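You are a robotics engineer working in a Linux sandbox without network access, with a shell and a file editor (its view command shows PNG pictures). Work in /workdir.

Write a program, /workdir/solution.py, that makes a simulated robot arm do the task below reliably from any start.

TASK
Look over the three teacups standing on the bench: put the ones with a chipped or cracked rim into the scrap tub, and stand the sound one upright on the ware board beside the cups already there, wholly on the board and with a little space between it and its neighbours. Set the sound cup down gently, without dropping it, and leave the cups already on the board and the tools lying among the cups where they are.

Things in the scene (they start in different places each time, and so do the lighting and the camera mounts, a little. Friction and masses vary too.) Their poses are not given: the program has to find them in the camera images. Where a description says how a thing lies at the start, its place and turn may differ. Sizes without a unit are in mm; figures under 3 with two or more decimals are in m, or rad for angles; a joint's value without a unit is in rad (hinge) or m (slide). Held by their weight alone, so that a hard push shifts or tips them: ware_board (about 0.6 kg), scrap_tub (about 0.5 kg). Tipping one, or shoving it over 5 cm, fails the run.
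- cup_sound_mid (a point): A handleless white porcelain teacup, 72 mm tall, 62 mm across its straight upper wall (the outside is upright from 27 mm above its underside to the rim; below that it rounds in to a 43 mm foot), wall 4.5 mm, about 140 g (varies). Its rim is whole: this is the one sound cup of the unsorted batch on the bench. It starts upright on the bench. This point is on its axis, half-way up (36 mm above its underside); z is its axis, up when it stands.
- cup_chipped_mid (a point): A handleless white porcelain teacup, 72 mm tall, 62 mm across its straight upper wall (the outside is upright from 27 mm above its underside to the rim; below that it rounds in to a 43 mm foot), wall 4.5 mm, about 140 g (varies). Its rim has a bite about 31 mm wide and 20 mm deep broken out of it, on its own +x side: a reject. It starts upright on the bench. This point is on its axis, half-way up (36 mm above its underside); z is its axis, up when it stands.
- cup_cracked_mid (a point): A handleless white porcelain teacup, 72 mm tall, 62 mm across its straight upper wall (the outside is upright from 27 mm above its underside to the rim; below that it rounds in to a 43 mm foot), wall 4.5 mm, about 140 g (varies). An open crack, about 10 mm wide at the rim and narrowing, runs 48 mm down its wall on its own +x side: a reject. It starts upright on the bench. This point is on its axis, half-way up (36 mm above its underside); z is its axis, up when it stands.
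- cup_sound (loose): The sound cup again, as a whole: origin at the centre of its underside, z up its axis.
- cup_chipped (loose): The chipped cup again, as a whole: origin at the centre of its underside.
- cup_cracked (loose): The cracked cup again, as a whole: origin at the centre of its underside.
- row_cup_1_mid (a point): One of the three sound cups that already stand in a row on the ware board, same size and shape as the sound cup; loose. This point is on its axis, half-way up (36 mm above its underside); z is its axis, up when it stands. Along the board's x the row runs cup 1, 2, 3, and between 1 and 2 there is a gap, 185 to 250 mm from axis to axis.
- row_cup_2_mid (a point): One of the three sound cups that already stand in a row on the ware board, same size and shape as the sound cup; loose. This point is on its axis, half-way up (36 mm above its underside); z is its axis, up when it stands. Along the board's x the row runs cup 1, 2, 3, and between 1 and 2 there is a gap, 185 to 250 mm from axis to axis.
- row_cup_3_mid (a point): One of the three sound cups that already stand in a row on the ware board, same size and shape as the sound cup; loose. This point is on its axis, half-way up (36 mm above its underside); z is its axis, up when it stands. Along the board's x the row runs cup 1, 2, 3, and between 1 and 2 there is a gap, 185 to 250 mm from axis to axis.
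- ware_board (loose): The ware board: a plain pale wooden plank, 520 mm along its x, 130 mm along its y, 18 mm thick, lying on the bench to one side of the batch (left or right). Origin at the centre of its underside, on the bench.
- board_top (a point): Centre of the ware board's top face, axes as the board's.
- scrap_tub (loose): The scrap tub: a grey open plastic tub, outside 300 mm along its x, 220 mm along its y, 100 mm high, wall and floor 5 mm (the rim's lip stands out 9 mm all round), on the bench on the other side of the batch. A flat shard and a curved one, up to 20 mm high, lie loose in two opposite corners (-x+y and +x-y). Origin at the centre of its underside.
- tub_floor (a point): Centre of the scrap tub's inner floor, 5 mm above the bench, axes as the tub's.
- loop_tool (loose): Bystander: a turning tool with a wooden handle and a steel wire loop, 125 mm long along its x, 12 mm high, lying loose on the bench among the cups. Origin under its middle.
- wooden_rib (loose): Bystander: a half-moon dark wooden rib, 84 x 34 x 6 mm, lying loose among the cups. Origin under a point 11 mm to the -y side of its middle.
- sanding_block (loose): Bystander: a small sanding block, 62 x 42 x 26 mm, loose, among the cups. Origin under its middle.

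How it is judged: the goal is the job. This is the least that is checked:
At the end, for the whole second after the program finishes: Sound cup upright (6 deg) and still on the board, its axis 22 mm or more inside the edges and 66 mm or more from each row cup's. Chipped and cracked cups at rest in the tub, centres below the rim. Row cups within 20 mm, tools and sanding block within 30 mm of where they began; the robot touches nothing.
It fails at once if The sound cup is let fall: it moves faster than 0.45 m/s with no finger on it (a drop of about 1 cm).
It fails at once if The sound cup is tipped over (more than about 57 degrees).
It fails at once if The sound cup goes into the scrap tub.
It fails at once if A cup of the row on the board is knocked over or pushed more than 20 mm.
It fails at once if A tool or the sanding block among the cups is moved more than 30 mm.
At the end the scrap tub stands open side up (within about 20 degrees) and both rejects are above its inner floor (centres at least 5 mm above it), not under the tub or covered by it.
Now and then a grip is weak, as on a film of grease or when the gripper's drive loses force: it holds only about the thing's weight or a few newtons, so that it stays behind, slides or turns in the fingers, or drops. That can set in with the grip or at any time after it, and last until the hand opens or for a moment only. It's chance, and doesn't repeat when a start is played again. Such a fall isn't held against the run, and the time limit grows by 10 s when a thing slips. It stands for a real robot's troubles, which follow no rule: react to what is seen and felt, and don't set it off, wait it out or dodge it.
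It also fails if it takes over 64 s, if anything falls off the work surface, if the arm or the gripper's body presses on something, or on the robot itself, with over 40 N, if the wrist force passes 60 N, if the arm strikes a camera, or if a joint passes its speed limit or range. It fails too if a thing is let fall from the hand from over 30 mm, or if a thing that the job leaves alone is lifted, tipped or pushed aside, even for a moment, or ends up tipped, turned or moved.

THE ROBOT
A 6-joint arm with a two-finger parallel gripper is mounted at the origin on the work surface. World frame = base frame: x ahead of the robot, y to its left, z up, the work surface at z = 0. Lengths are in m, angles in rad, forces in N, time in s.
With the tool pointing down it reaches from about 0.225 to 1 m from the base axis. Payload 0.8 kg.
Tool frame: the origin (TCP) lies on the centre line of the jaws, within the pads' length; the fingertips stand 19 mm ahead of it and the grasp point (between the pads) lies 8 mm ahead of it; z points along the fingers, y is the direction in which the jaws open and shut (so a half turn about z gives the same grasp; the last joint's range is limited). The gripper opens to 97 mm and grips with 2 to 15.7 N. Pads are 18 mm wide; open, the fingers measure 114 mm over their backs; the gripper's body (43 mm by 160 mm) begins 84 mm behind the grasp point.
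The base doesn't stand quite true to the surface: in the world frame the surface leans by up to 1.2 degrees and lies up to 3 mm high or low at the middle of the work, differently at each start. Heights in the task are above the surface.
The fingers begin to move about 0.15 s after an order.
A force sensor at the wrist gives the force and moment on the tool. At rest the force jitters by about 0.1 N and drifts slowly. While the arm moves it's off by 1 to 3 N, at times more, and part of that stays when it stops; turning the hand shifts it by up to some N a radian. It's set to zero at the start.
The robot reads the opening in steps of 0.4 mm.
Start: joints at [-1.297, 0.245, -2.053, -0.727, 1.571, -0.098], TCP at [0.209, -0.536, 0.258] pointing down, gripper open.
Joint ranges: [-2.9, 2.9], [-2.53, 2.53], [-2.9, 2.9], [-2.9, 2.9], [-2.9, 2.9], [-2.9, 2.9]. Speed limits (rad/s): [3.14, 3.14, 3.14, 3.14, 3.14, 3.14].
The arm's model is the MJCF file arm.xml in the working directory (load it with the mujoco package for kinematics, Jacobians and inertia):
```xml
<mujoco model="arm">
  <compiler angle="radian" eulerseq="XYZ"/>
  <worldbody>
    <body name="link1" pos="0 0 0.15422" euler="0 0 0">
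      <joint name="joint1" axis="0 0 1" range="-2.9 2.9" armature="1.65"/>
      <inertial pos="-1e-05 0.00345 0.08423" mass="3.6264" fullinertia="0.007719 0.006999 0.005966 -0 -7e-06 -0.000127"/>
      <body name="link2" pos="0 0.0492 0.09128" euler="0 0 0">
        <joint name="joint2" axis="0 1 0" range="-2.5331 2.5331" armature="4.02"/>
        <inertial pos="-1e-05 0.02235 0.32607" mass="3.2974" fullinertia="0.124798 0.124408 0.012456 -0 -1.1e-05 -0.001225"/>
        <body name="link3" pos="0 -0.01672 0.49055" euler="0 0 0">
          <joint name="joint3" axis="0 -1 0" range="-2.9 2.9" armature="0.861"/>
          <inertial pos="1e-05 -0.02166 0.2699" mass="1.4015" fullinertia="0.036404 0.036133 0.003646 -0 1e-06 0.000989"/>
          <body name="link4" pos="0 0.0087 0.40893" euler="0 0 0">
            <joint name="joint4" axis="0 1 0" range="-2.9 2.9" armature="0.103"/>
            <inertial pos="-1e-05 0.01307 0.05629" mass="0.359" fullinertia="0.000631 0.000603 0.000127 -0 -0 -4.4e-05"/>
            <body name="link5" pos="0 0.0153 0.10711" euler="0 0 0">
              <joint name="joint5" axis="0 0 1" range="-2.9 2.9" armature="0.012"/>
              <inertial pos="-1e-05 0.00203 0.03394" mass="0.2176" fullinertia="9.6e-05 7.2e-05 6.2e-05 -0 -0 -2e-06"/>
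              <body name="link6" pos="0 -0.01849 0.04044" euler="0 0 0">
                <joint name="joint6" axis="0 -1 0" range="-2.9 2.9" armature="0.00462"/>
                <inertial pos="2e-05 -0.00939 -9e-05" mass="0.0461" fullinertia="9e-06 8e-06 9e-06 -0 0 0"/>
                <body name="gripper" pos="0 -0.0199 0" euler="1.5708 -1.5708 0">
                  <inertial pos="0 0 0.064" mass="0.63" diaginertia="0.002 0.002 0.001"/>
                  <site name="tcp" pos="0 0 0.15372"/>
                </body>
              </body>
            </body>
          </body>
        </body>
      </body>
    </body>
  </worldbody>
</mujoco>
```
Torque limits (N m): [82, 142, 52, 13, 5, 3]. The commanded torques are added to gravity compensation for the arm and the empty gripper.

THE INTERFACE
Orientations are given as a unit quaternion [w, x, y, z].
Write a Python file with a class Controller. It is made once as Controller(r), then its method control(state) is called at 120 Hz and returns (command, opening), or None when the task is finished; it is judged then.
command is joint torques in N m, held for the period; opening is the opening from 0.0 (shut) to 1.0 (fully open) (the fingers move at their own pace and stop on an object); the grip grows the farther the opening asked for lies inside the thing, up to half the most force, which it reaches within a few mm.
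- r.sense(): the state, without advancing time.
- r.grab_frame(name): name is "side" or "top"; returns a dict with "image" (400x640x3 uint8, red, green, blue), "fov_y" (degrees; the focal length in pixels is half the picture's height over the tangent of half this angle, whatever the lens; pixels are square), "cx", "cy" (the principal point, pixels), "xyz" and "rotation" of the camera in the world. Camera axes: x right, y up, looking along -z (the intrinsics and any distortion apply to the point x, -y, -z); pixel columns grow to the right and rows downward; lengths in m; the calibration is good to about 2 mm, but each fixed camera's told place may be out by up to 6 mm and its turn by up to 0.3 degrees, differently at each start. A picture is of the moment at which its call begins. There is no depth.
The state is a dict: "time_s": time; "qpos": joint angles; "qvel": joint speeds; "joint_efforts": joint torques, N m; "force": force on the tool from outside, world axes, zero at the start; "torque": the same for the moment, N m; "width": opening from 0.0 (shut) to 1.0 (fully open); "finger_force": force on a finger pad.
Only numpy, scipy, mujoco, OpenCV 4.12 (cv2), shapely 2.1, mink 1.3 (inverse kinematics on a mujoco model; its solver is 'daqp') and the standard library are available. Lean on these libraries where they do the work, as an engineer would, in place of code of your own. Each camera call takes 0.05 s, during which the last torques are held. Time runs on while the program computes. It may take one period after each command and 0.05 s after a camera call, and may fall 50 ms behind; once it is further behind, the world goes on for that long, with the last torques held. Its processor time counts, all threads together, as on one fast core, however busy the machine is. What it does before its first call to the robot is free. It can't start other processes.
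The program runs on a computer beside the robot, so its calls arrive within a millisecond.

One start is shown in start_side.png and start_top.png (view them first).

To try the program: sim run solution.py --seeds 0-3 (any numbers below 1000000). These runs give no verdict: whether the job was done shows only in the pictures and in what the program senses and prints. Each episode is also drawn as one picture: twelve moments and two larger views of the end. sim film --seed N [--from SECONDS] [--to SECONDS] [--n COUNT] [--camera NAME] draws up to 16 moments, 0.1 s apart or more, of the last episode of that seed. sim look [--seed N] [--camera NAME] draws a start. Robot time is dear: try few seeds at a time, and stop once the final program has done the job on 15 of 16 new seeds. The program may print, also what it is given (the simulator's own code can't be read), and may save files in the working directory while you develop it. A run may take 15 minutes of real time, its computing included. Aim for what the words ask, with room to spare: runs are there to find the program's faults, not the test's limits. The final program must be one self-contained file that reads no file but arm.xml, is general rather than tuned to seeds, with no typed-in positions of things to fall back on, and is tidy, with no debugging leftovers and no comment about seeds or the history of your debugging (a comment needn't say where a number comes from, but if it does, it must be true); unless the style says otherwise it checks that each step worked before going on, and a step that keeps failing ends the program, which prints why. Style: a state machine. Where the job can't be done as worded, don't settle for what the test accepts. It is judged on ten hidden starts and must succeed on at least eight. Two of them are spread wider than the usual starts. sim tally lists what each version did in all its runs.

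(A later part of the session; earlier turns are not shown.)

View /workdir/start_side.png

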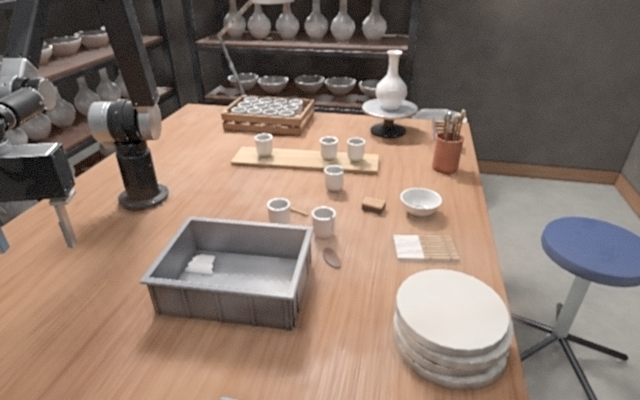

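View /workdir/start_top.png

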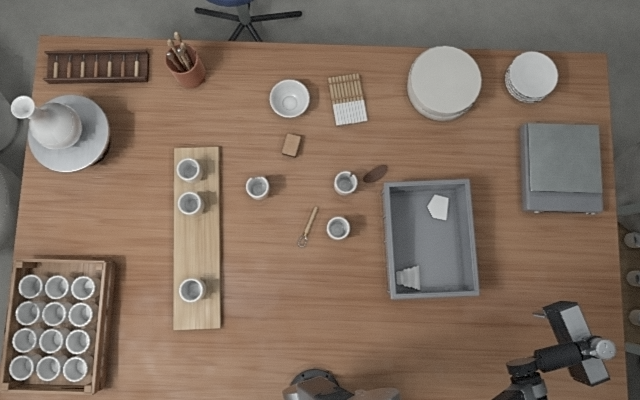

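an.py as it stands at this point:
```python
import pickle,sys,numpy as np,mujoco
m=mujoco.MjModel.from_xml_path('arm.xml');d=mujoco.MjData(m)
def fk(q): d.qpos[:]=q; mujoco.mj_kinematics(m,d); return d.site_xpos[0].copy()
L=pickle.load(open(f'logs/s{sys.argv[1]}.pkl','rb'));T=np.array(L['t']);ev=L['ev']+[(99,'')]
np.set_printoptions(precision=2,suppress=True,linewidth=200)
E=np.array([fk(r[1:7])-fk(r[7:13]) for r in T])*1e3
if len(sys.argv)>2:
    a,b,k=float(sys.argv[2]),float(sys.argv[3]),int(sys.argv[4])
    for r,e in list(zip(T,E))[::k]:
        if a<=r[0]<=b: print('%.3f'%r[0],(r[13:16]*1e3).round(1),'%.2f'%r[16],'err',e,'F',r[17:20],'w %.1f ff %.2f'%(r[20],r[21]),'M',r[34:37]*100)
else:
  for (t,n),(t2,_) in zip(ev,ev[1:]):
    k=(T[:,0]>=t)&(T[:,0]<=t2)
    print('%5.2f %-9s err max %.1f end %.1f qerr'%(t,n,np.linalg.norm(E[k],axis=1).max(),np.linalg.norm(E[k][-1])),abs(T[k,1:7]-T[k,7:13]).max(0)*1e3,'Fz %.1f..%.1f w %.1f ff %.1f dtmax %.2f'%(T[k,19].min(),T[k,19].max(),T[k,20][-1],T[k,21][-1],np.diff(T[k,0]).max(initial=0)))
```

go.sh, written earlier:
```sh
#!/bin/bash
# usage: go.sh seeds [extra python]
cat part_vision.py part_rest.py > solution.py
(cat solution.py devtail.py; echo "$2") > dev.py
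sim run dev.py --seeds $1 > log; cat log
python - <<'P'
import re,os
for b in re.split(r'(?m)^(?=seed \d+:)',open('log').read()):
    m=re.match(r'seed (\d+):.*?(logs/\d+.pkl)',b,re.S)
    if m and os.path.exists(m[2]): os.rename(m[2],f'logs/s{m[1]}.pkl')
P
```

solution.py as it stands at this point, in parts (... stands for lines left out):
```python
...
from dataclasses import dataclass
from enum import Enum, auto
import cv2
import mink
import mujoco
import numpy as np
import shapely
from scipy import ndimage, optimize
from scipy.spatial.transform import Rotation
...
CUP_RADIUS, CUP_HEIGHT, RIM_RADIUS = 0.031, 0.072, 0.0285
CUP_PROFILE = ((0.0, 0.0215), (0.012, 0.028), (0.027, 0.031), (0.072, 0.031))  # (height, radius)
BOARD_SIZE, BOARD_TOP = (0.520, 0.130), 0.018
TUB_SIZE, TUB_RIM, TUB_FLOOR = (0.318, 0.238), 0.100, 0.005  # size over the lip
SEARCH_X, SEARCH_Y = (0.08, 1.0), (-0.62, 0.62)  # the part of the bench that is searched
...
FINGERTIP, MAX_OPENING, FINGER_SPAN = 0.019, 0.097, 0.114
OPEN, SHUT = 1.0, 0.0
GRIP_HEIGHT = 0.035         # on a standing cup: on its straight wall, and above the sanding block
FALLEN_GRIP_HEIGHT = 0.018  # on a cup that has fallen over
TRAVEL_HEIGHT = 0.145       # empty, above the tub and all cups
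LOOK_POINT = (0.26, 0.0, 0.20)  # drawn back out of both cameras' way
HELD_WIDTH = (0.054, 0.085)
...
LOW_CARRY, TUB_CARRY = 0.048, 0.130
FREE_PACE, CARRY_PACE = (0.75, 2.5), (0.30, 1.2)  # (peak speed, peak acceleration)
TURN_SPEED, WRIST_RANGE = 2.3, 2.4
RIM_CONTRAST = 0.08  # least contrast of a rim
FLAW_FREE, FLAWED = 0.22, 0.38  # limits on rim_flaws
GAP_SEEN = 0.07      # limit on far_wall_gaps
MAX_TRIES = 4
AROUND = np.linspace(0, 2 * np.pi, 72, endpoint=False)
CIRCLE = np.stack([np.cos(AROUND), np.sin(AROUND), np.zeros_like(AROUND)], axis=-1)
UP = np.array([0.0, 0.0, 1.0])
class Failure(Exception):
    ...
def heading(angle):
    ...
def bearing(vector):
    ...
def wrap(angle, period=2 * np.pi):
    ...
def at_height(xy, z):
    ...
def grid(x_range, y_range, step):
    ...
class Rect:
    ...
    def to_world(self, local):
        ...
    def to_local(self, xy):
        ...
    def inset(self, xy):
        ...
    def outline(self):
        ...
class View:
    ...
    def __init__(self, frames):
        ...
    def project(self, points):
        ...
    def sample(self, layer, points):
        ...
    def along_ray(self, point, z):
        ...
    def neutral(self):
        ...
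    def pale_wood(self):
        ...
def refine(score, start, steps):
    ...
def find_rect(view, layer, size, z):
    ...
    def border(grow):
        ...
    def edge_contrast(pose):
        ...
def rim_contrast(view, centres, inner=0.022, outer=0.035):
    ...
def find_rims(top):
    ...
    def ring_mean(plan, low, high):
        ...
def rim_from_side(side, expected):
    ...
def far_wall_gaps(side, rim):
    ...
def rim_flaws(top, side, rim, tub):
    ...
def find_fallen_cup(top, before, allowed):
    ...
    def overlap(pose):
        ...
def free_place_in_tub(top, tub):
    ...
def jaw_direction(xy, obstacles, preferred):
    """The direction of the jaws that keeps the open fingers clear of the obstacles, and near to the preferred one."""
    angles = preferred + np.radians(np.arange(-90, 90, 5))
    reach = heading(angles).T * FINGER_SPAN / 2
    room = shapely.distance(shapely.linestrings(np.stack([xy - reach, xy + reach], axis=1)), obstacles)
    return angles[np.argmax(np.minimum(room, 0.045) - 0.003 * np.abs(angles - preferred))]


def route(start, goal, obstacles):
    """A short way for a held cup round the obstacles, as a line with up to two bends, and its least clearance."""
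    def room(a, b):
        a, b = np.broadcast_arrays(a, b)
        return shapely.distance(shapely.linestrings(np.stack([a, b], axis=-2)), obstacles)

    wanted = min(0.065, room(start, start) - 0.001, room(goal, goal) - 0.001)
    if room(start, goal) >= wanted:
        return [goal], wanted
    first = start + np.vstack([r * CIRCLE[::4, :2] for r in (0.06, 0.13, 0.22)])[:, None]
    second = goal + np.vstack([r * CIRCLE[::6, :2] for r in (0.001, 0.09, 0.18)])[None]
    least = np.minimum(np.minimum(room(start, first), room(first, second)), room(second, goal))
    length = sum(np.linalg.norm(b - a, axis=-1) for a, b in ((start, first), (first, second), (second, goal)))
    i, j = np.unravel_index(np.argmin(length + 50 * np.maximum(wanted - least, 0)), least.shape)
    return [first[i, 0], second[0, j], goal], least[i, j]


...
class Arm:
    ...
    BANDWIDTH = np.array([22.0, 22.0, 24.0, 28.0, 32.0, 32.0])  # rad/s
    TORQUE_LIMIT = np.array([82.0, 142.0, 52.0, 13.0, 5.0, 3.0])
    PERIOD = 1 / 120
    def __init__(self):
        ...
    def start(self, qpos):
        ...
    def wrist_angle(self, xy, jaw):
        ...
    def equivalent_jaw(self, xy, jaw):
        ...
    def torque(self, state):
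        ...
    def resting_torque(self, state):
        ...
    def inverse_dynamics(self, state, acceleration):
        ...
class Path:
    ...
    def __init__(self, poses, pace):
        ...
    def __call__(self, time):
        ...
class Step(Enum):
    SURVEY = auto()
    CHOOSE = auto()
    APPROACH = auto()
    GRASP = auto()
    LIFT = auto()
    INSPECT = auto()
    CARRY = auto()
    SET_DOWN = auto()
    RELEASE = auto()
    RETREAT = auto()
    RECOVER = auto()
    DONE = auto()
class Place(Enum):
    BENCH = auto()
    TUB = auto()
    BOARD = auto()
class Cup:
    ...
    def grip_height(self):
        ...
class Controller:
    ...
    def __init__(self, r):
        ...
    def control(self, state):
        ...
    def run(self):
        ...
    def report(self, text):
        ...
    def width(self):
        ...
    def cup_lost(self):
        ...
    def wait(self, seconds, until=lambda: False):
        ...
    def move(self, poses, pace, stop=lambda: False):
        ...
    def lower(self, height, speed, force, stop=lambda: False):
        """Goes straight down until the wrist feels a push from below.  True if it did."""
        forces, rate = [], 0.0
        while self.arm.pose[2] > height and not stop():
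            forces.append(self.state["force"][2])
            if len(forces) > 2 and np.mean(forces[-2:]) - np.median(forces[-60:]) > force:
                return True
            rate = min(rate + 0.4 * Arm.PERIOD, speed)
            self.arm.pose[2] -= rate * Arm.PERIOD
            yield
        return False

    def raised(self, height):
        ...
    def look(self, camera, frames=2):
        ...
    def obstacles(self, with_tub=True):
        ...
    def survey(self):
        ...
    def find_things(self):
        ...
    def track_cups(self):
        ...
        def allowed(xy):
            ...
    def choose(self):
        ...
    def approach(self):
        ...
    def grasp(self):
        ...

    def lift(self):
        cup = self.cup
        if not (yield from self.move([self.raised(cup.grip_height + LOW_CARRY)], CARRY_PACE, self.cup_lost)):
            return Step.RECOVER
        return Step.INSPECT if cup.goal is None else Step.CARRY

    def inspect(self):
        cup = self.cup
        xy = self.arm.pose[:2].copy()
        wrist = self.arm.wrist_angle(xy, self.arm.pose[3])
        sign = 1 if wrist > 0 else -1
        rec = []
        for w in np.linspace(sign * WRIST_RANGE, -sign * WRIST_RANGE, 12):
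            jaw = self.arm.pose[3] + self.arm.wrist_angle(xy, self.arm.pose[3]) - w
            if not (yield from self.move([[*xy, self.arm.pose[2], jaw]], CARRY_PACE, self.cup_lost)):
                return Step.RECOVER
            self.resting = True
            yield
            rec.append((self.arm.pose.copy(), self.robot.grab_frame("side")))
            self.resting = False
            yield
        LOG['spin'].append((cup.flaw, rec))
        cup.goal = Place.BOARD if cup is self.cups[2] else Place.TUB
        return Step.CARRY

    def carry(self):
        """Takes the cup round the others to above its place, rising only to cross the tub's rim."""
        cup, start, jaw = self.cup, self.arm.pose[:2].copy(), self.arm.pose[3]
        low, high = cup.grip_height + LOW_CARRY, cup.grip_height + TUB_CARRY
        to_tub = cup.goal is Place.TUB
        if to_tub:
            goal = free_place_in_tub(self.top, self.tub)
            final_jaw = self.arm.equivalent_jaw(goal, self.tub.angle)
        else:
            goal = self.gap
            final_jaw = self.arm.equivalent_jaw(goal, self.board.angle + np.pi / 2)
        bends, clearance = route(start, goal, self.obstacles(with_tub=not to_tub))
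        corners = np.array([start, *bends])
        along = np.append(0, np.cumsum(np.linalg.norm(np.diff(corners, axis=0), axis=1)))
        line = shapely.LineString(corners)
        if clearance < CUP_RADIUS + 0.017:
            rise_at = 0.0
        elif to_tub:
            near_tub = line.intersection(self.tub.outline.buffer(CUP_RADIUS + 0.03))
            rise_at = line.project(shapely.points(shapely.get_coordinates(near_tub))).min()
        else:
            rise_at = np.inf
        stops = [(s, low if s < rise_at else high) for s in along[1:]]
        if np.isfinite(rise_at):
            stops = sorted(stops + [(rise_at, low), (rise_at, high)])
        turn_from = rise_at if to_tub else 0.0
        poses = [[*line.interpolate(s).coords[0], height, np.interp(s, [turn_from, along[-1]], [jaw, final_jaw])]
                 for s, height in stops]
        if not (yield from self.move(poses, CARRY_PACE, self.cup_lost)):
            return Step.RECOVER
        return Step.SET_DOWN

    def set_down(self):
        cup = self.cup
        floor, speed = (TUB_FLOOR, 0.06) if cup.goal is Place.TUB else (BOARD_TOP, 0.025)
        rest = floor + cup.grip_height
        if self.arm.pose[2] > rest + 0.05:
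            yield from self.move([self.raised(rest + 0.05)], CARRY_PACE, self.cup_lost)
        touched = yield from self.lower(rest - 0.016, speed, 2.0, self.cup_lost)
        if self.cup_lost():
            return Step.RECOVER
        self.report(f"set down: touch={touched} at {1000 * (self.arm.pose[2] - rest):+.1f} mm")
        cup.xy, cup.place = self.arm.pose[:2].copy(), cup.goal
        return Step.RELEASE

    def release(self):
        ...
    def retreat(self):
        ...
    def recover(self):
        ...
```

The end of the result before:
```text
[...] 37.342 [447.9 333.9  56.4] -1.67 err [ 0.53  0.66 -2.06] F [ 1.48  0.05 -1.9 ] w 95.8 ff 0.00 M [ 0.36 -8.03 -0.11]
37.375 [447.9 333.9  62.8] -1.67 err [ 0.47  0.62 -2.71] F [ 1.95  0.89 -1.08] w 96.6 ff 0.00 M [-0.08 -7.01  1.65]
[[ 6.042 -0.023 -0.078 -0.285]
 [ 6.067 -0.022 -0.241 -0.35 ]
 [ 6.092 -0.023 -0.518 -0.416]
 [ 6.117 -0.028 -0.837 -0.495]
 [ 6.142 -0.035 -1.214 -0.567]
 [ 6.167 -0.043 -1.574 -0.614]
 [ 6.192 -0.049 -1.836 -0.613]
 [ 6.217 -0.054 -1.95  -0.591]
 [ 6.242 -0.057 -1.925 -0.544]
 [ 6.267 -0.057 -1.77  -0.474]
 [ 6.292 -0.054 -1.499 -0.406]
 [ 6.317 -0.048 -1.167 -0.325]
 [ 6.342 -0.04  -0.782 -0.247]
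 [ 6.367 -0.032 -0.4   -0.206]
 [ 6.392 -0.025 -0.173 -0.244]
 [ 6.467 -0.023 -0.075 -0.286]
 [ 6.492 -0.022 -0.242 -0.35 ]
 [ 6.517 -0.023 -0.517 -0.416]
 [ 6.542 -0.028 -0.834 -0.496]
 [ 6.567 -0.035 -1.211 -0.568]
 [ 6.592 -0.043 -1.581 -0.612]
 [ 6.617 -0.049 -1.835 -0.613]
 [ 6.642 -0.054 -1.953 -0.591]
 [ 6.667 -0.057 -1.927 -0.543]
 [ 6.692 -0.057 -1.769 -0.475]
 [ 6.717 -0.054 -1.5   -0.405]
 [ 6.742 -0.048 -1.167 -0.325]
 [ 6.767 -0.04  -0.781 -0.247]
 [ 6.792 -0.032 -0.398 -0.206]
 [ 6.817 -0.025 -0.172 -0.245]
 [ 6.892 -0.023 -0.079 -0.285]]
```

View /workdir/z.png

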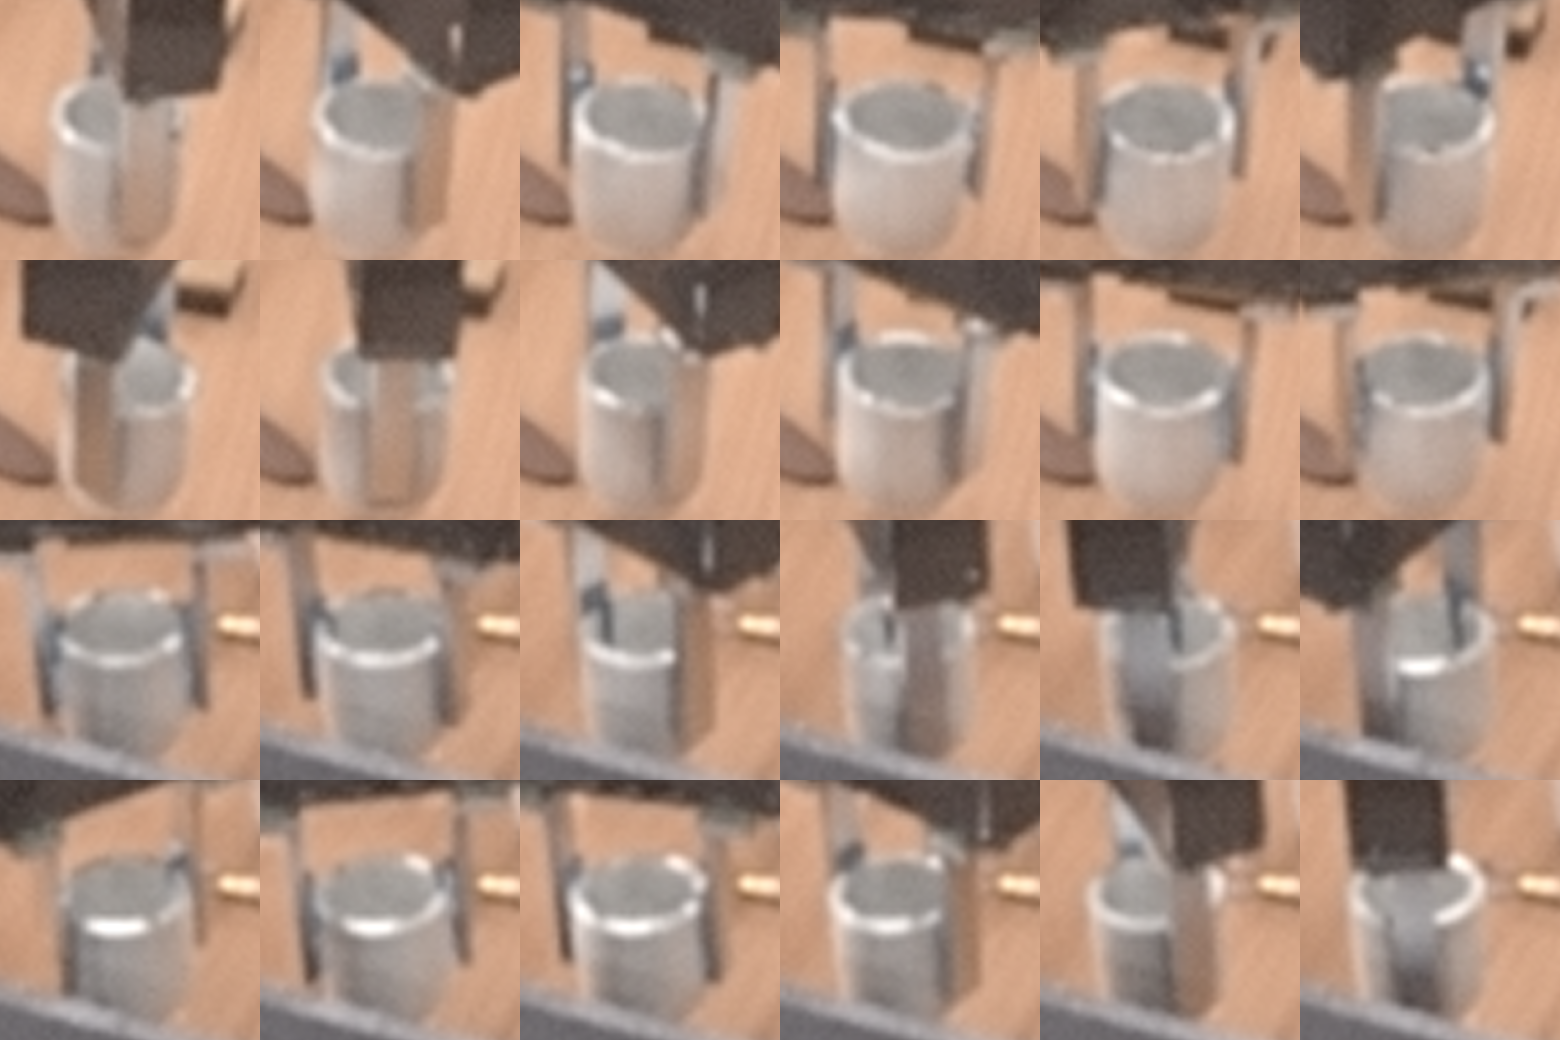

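```bash
cd /workdir; python - <<'E'
s=open('part_rest.py').read()
a=s.index("    def inspect(self):"); b=s.index("    def carry(self):")
s=s[:a]+'''    def inspect(self):
        """Turns the cup step by step before the side camera, which sees through any gap in its far wall."""
        cup, arm = self.cup, self.arm
        height = arm.pose[2]
        spot = viewing_spot(self.side, arm.pose[:2], self.obstacles(), self.board)
        sight = bearing(spot - self.side.eye[:2])
        jaws = [jaw for jaw in sight + np.radians(np.arange(-720, 720, 30))
                if abs(wrap(jaw - sight, np.pi)) > 0.1 and abs(arm.wrist_angle(spot, jaw)) < 2.75]
        if abs(jaws[-1] - arm.pose[3]) < abs(jaws[0] - arm.pose[3]):
            jaws.reverse()
        shots = []
        for jaw in jaws:
            if not (yield from self.move([[*spot, height, jaw]], CARRY_PACE, self.cup_lost)):
                return Step.RECOVER
            shots.append((jaw, (yield from self.look("side", frames=1))))
        LOG['spin'].append((cup.flaw, spot, height, [(j, f[3]) for (j, _), f in zip(shots, LOG['frames'][-len(shots):])]))
        cup.goal = Place.BOARD if cup is self.cups[2] else Place.TUB
        return Step.CARRY

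'''+s[b:]
s=s.replace('''def route(start''','''def viewing_spot(side, xy, obstacles, board):
    """A place near xy where a held cup has room to turn, and wood behind it as the side camera sees it."""
    spots = xy + grid((-0.16, 0.161), (-0.16, 0.161), 0.02).reshape(-1, 2)
    ways = shapely.linestrings(np.stack(np.broadcast_arrays(xy, spots), axis=1))
    window = at_height(spots, LOW_CARRY + CUP_HEIGHT)[:, None] + 0.04 * CIRCLE[::4]
    clutter = side.sample(side.neutral(), window).mean(axis=1)
    crowded = shapely.distance(ways, obstacles) < min(0.06, obstacles.distance(shapely.Point(xy)) - 0.001)
    unfit = crowded | (board.inset(spots) > -CUP_RADIUS) | (np.abs(np.linalg.norm(spots, axis=1) - 0.58) > 0.22)
    return spots[np.argmin(np.linalg.norm(spots - xy, axis=1) + clutter + 10 * unfit)]


def route(start''')
s=s.replace('''        forces, rate = [], 0.0
        while self.arm.pose[2] > height and not stop():
            forces.append(self.state["force"][2])
            if len(forces) > 2 and np.mean(forces[-2:]) - np.median(forces[-60:]) > force:
                return True
            rate = min(rate + 0.4 * Arm.PERIOD, speed)
''','''        forces, rate, last_push = [], 0.0, np.inf
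        while self.arm.pose[2] > height and not stop():
            forces.append(self.state["force"][2])
            if len(forces) > 6 and np.mean(forces[-2:]) - np.median(forces[-90:]) > force:
                if last_push - self.arm.pose[2] < 0.002:
                    return True
                last_push, rate = self.arm.pose[2], 0.0  # the sensor errs in motion: stop, and feel again slowly
                yield from self.wait(0.08)
            limit = 0.012 if last_push - self.arm.pose[2] < 0.002 else speed
            rate = min(rate + 0.5 * Arm.PERIOD, limit, np.sqrt(self.arm.pose[2] - height))
''')
s=s.replace("rest - 0.016, speed, 2.0,","rest - 0.016, speed, 2.5,").replace("0.09, 5.0","0.10, 4.5")
open('part_rest.py','w').write(s)
E
cat > force.txt <<'E'
FLAW_FREE=-1
def _ch(self,f=_C.choose):
    r=yield from f(self)
    if self.cup is not None and self.cup.goal is Place.BOARD and self.cup.tries==1 and r is not Step.DONE: self.cup.goal=None
    return r
_C.choose=_ch
E
./go.sh 5-7 "$(cat force.txt)"
```

```text
seed 5: ran (47.88 s, 0.31 s of it while the program computed)
  peaks (forces smoothed over 0.04 s; joint_speed as a share of its limit): {'wrist_N': 3.98, 'joint_speed': 0.79}
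  printed:
    logs/1799222143967932758.pkl
      0.2 s  signs of damage: 0.62 at [ 0.634 -0.039], 0.47 at [ 0.589 -0.148], 0.14 at [0.541 0.068]
     13.8 s  set down: touch=True at +6.3 mm
     29.7 s  set down: touch=True at +8.8 mm
     44.6 s  set down: touch=True at -5.6 mm
     46.5 s  done: both rejects are in the tub and the sound cup stands on the board
seed 6: ran (45.19 s, 0.4 s of it while the program computed)
  peaks (forces smoothed over 0.04 s; joint_speed as a share of its limit): {'wrist_N': 3.42, 'joint_speed': 0.79}
  printed:
    logs/1799222143970136627.pkl
      0.2 s  signs of damage: 0.54 at [ 0.677 -0.121], 0.40 at [ 0.536 -0.164], 0.21 at [0.615 0.031]
     12.9 s  set down: touch=True at +0.3 mm
     26.9 s  set down: touch=True at -0.7 mm
     41.9 s  set down: touch=True at +3.8 mm
     43.8 s  done: both rejects are in the tub and the sound cup stands on the board
seed 7: ran (48.09 s, 0.28 s of it while the program computed)
  peaks (forces smoothed over 0.04 s; joint_speed as a share of its limit): {'wrist_N': 3.77, 'joint_speed': 0.79}
  printed:
    logs/1799222143934964014.pkl
      0.2 s  signs of damage: 0.78 at [ 0.623 -0.108], 0.70 at [ 0.588 -0.02 ], 0.09 at [ 0.501 -0.111]
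     14.0 s  set down: touch=True at +5.8 mm
     29.2 s  set down: touch=True at +2.8 mm
     43.3 s  set down: touch=True at -4.7 mm
     46.7 s  done: both rejects are in the tub and the sound cup stands on the board
seed 5 drawn, picture: /workdir/pics/film_29_5.png
seed 6 drawn, picture: /workdir/pics/film_29_6.png
seed 7 drawn, picture: /workdir/pics/film_29_7.png
3 run
```

```bash
cd /workdir; cat > spinv.py <<'E'
from solution import *
import pickle,sys
rows=[]
for s in sys.argv[1:]:
  L=pickle.load(open(f'logs/s{s}.pkl','rb'))
  for fl,spot,h,rec in L['spin']:
    r=[]
    for j,f in rec:
        v=View([f]); P=np.array([*spot,h+.03]); a=np.linspace(-.05,.05,170)
        G=P+a[None,:,None]*v.axes[:,0]+a[:,None,None]*v.axes[:,1]
        r.append(cv2.remap(f['image'],v.project(G).astype(np.float32),None,cv2.INTER_CUBIC))
    while len(r)<10: r.append(0*r[0])
    rows+=[np.hstack(r[:10])]
cv2.imwrite('z.png',np.vstack(rows)[:,:,::-1])
E
python spinv.py 5 6 7; python an.py 5 | cut -c1-40 | head -12
```

View /workdir/z.png

```text
 0.00 survey    err max 0.0 end 0.0 qerr
 0.34 choose    err max 0.3 end 0.3 qerr
 0.35 approach  err max 4.1 end 0.7 qerr
 2.95 grasp     err max 0.7 end 0.7 qerr
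 3.52 lift      err max 3.6 end 3.3 qerr
 4.00 inspect   err max 3.3 end 0.1 qerr
 9.60 carry     err max 4.4 end 1.6 qerr
12.28 set_down  err max 4.1 end 0.4 qerr
13.76 release   err max 0.4 end 0.4 qerr
14.13 retreat   err max 4.2 end 0.7 qerr
15.68 survey    err max 0.7 end 0.7 qerr
15.92 choose    err max 0.7 end 0.7 qerr
```

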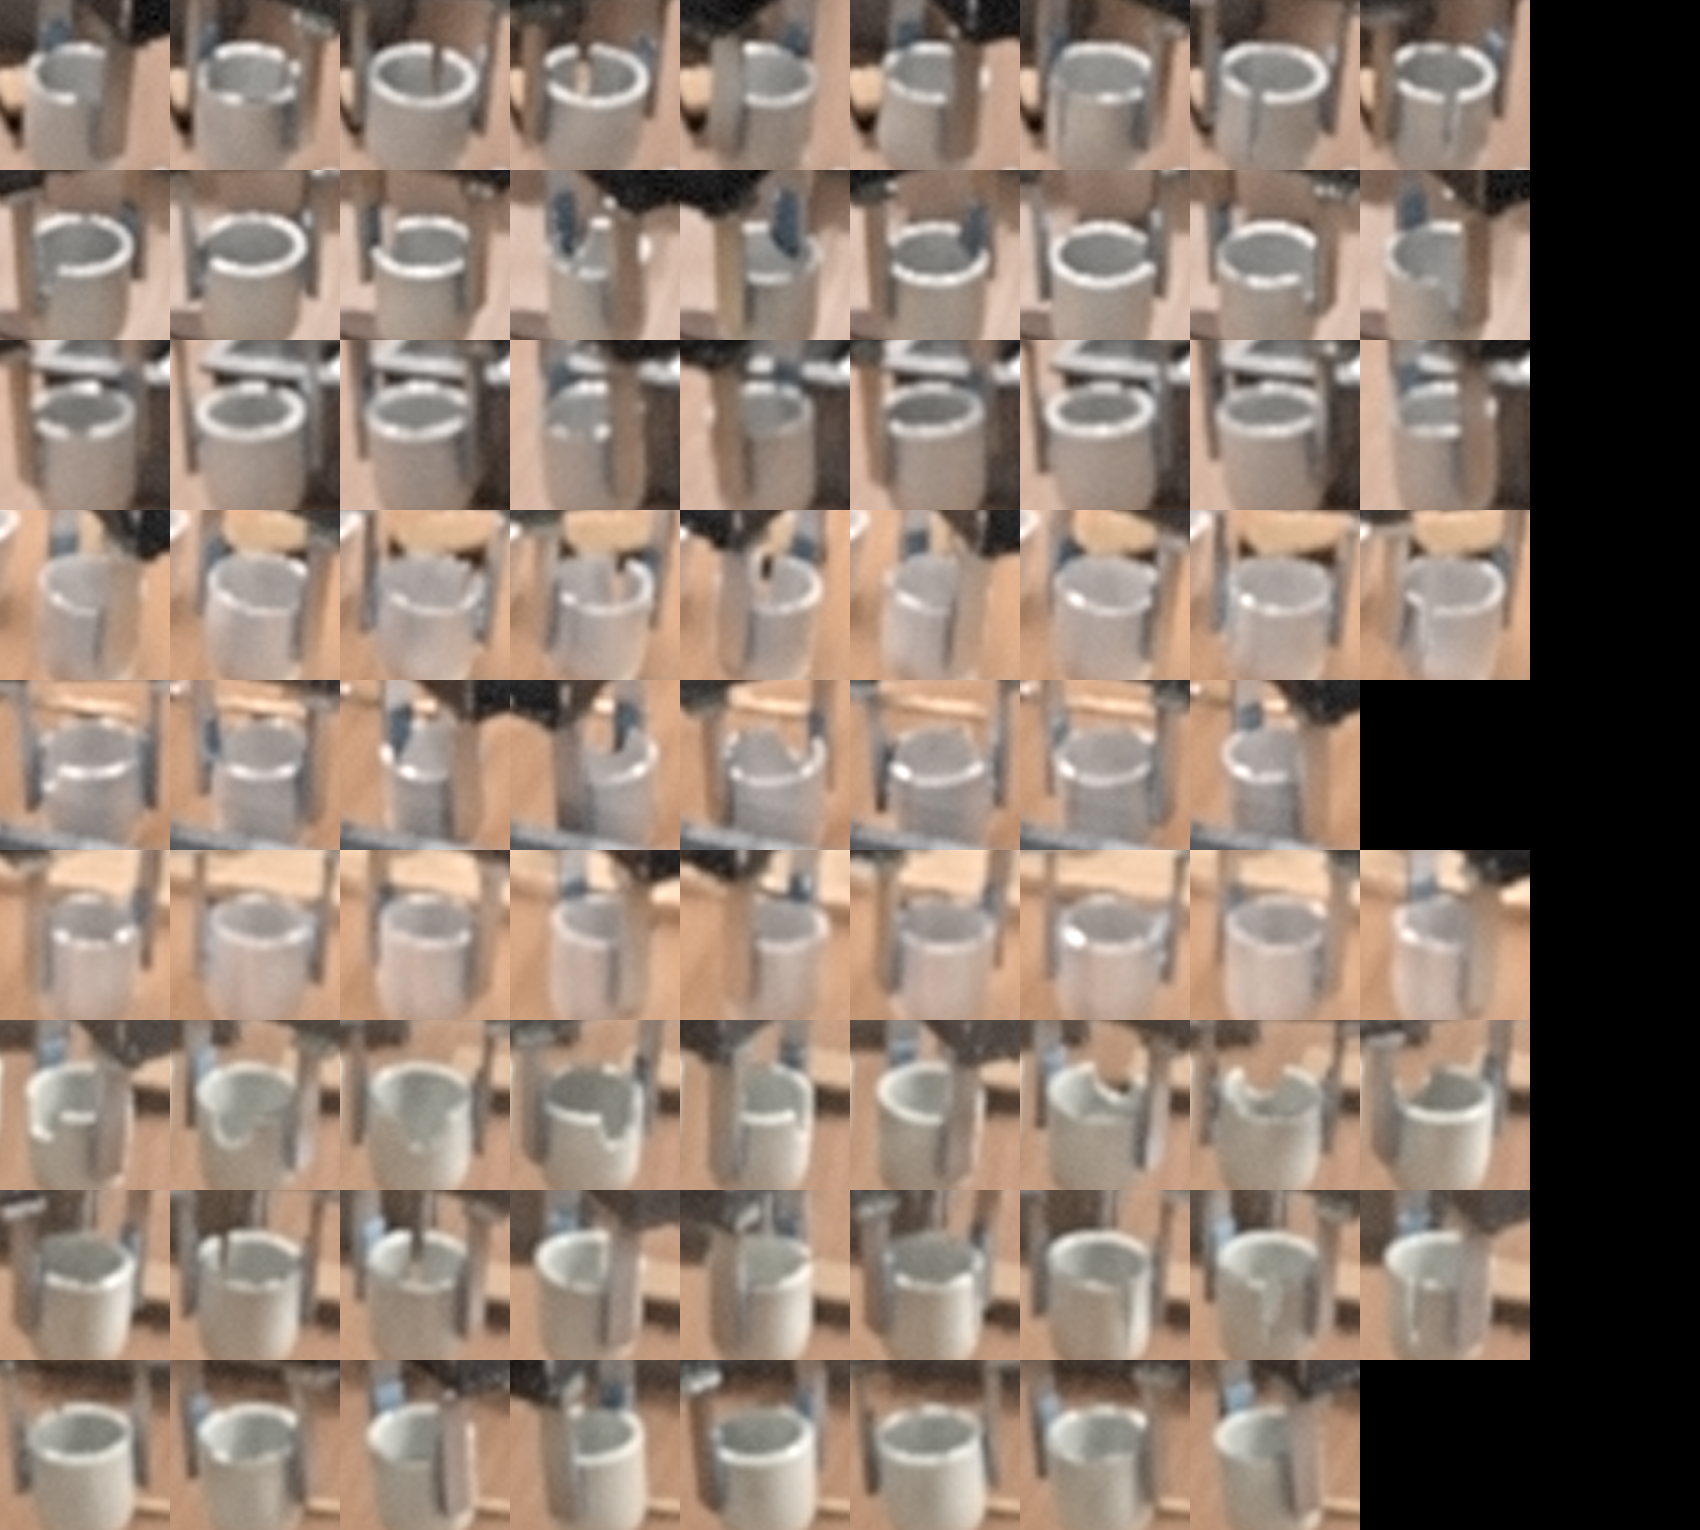

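```bash
cd /workdir; cat > sp.py <<'E'
from solution import *
import pickle,sys,time
def turned_rims(shots,expected):
    side=shots[0][1]
    shifts = grid((-0.021, 0.0211), (-0.021, 0.0211), 0.003).reshape(-1, 2)
    def score(p):
        return sum(rim_contrast(v, expected + p[...,:2] @ side.axes[:, :2].T + p[...,2:]*at_height(heading(j+np.pi/2),0), 0.019, 0.038) for j,v in shots)
    st=at_height(shifts,0); st=st[score(st).argmax()]
    p=refine(score,st,np.full(3,.002))
    return [expected + p[:2] @ side.axes[:, :2].T + p[2]*at_height(heading(j+np.pi/2),0) for j,v in shots],p
def hidden(v,pts,tips,jaw):
    ray=v.eye-pts; ray/=np.linalg.norm(ray,axis=-1,keepdims=True)
    P=pts[...,None,:]+np.arange(.012,.16,.003)[:,None]*ray[...,None,:]-tips
    a,b=np.abs(P[...,:2]@heading(jaw)),np.abs(P[...,:2]@heading(jaw+np.pi/2))
    m=.005
    fing=(a>.031)&(a<.042+m)&(b<.009+m)
    body=(a<.08+m)&(b<.0215+m)&(P[...,2]>.095-m)
    return (fing|body).any(-1)
rows=[]
np.set_printoptions(precision=1,suppress=True)
for s in sys.argv[1:]:
  L=pickle.load(open(f'logs/s{s}.pkl','rb'))
  for fl,spot,h,rec in L['spin']:
    shots=[(j,View([f])) for j,f in rec]; t0=time.time()
    exp=np.array([*spot,h+CUP_HEIGHT-GRIP_HEIGHT])
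    rims,p=turned_rims(shots,exp)
    tips=np.array([*spot,h])+p[:2]@shots[0][1].axes[:,:2].T
    rel=np.radians(np.arange(-55,56,5)); ang=bearing(exp-shots[0][1].eye)+rel
    ring=at_height(heading(ang).T,0)
    W=[];Li=[];V=[];ims=[]
    for (j,v),rim,(_,f) in zip(shots,rims,rec):
        wall=rim+.027*ring-np.array([.005,.008,.011])[:,None,None]*UP
        W.append(v.sample(v.warmth,wall).mean(0));Li.append(v.sample(v.light,wall).mean(0));V.append(~hidden(v,wall[0],tips,j))
        im=cv2.remap(f['image'],v.project(rim+.027*ring-np.arange(0,.02,.0025)[:,None,None]*UP).astype(np.float32),None,cv2.INTER_CUBIC)
        im=np.vstack([im,np.repeat(V[-1][None,:,None]*np.uint8(255),3,2)])
        ims.append(cv2.copyMakeBorder(cv2.resize(im,None,fx=7,fy=8,interpolation=cv2.INTER_NEAREST),0,5,0,5,0))
    W,Li,V=map(np.array,(W,Li,V))
    def resid(X):
        X=np.ma.array(X,mask=~V); X=X-np.ma.median(X,axis=0); return X
    w=resid(W); l=resid(Li); l2=l-np.ma.median(l,axis=1)[:,None]
    Lf=np.where(V,Li,-9); bh=np.where(V,ndimage.grey_closing(Lf,(1,5),mode='constant',cval=-9)-Li,0)
    cov=np.zeros(72)
    for (j,v),vv in zip(shots,V): cov[np.round((ang-j)[vv&(abs(rel)<.8)]/np.radians(5)).astype(int)%72]+=1
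    print(s,'%.2f'%fl,p*1e3,'warm %.3f %.3f light %.2f %.2f  l2 %.2f %.2f bh %.2f'%(w.max(),w.min(),l.max(),l.min(),l2.max(),l2.min(),bh.max()),'cov0',(cov==0).sum(),'cov1',(cov==1).sum(),'%.2fs'%(time.time()-t0))
    while len(ims)<10: ims.append(0*ims[0])
    rows.append(np.hstack(ims))
cv2.imwrite('z.png',np.vstack(rows)[:,:,::-1])
E
python sp.py 5 6 7
```

View /workdir/z.png

```text
5 0.62 [-2.2 -1.1  1.9] warm 0.184 -0.020 light 0.13 -0.39  l2 0.13 -0.39 bh 0.31 cov0 0 cov1 12 0.04s
5 0.47 [-1.7  2.6  4.9] warm 0.077 -0.233 light 0.20 -0.58  l2 0.37 -0.38 bh 0.19 cov0 0 cov1 13 0.05s
5 0.14 [-2.2 -2.8 -1.1] warm 0.021 -0.042 light 0.16 -0.21  l2 0.18 -0.17 bh 0.04 cov0 0 cov1 12 0.04s
6 0.54 [ 2.7 -0.8 -0.9] warm 0.263 -0.023 light 0.11 -1.03  l2 0.09 -1.03 bh 0.19 cov0 0 cov1 12 0.04s
6 0.40 [ 2.9 -2.4  3.1] warm 0.250 -0.144 light 0.11 -0.66  l2 0.10 -0.65 bh 0.60 cov0 5 cov1 14 0.03s
6 0.21 [ 3.3 -1.1  2.5] warm 0.039 -0.034 light 0.09 -0.17  l2 0.06 -0.16 bh 0.02 cov0 0 cov1 11 0.03s
7 0.78 [-1.9 -1.4 -0.1] warm 0.266 -0.049 light 0.23 -0.51  l2 0.20 -0.54 bh 0.20 cov0 0 cov1 13 0.04s
7 0.70 [-2.3 -2.6  0.1] warm 0.087 -0.028 light 0.14 -0.46  l2 0.07 -0.46 bh 0.36 cov0 0 cov1 12 0.04s
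7 0.09 [-1.9 -0.5  0.9] warm 0.026 -0.034 light 0.06 -0.51  l2 0.07 -0.49 bh 0.04 cov0 5 cov1 13 0.03s
```

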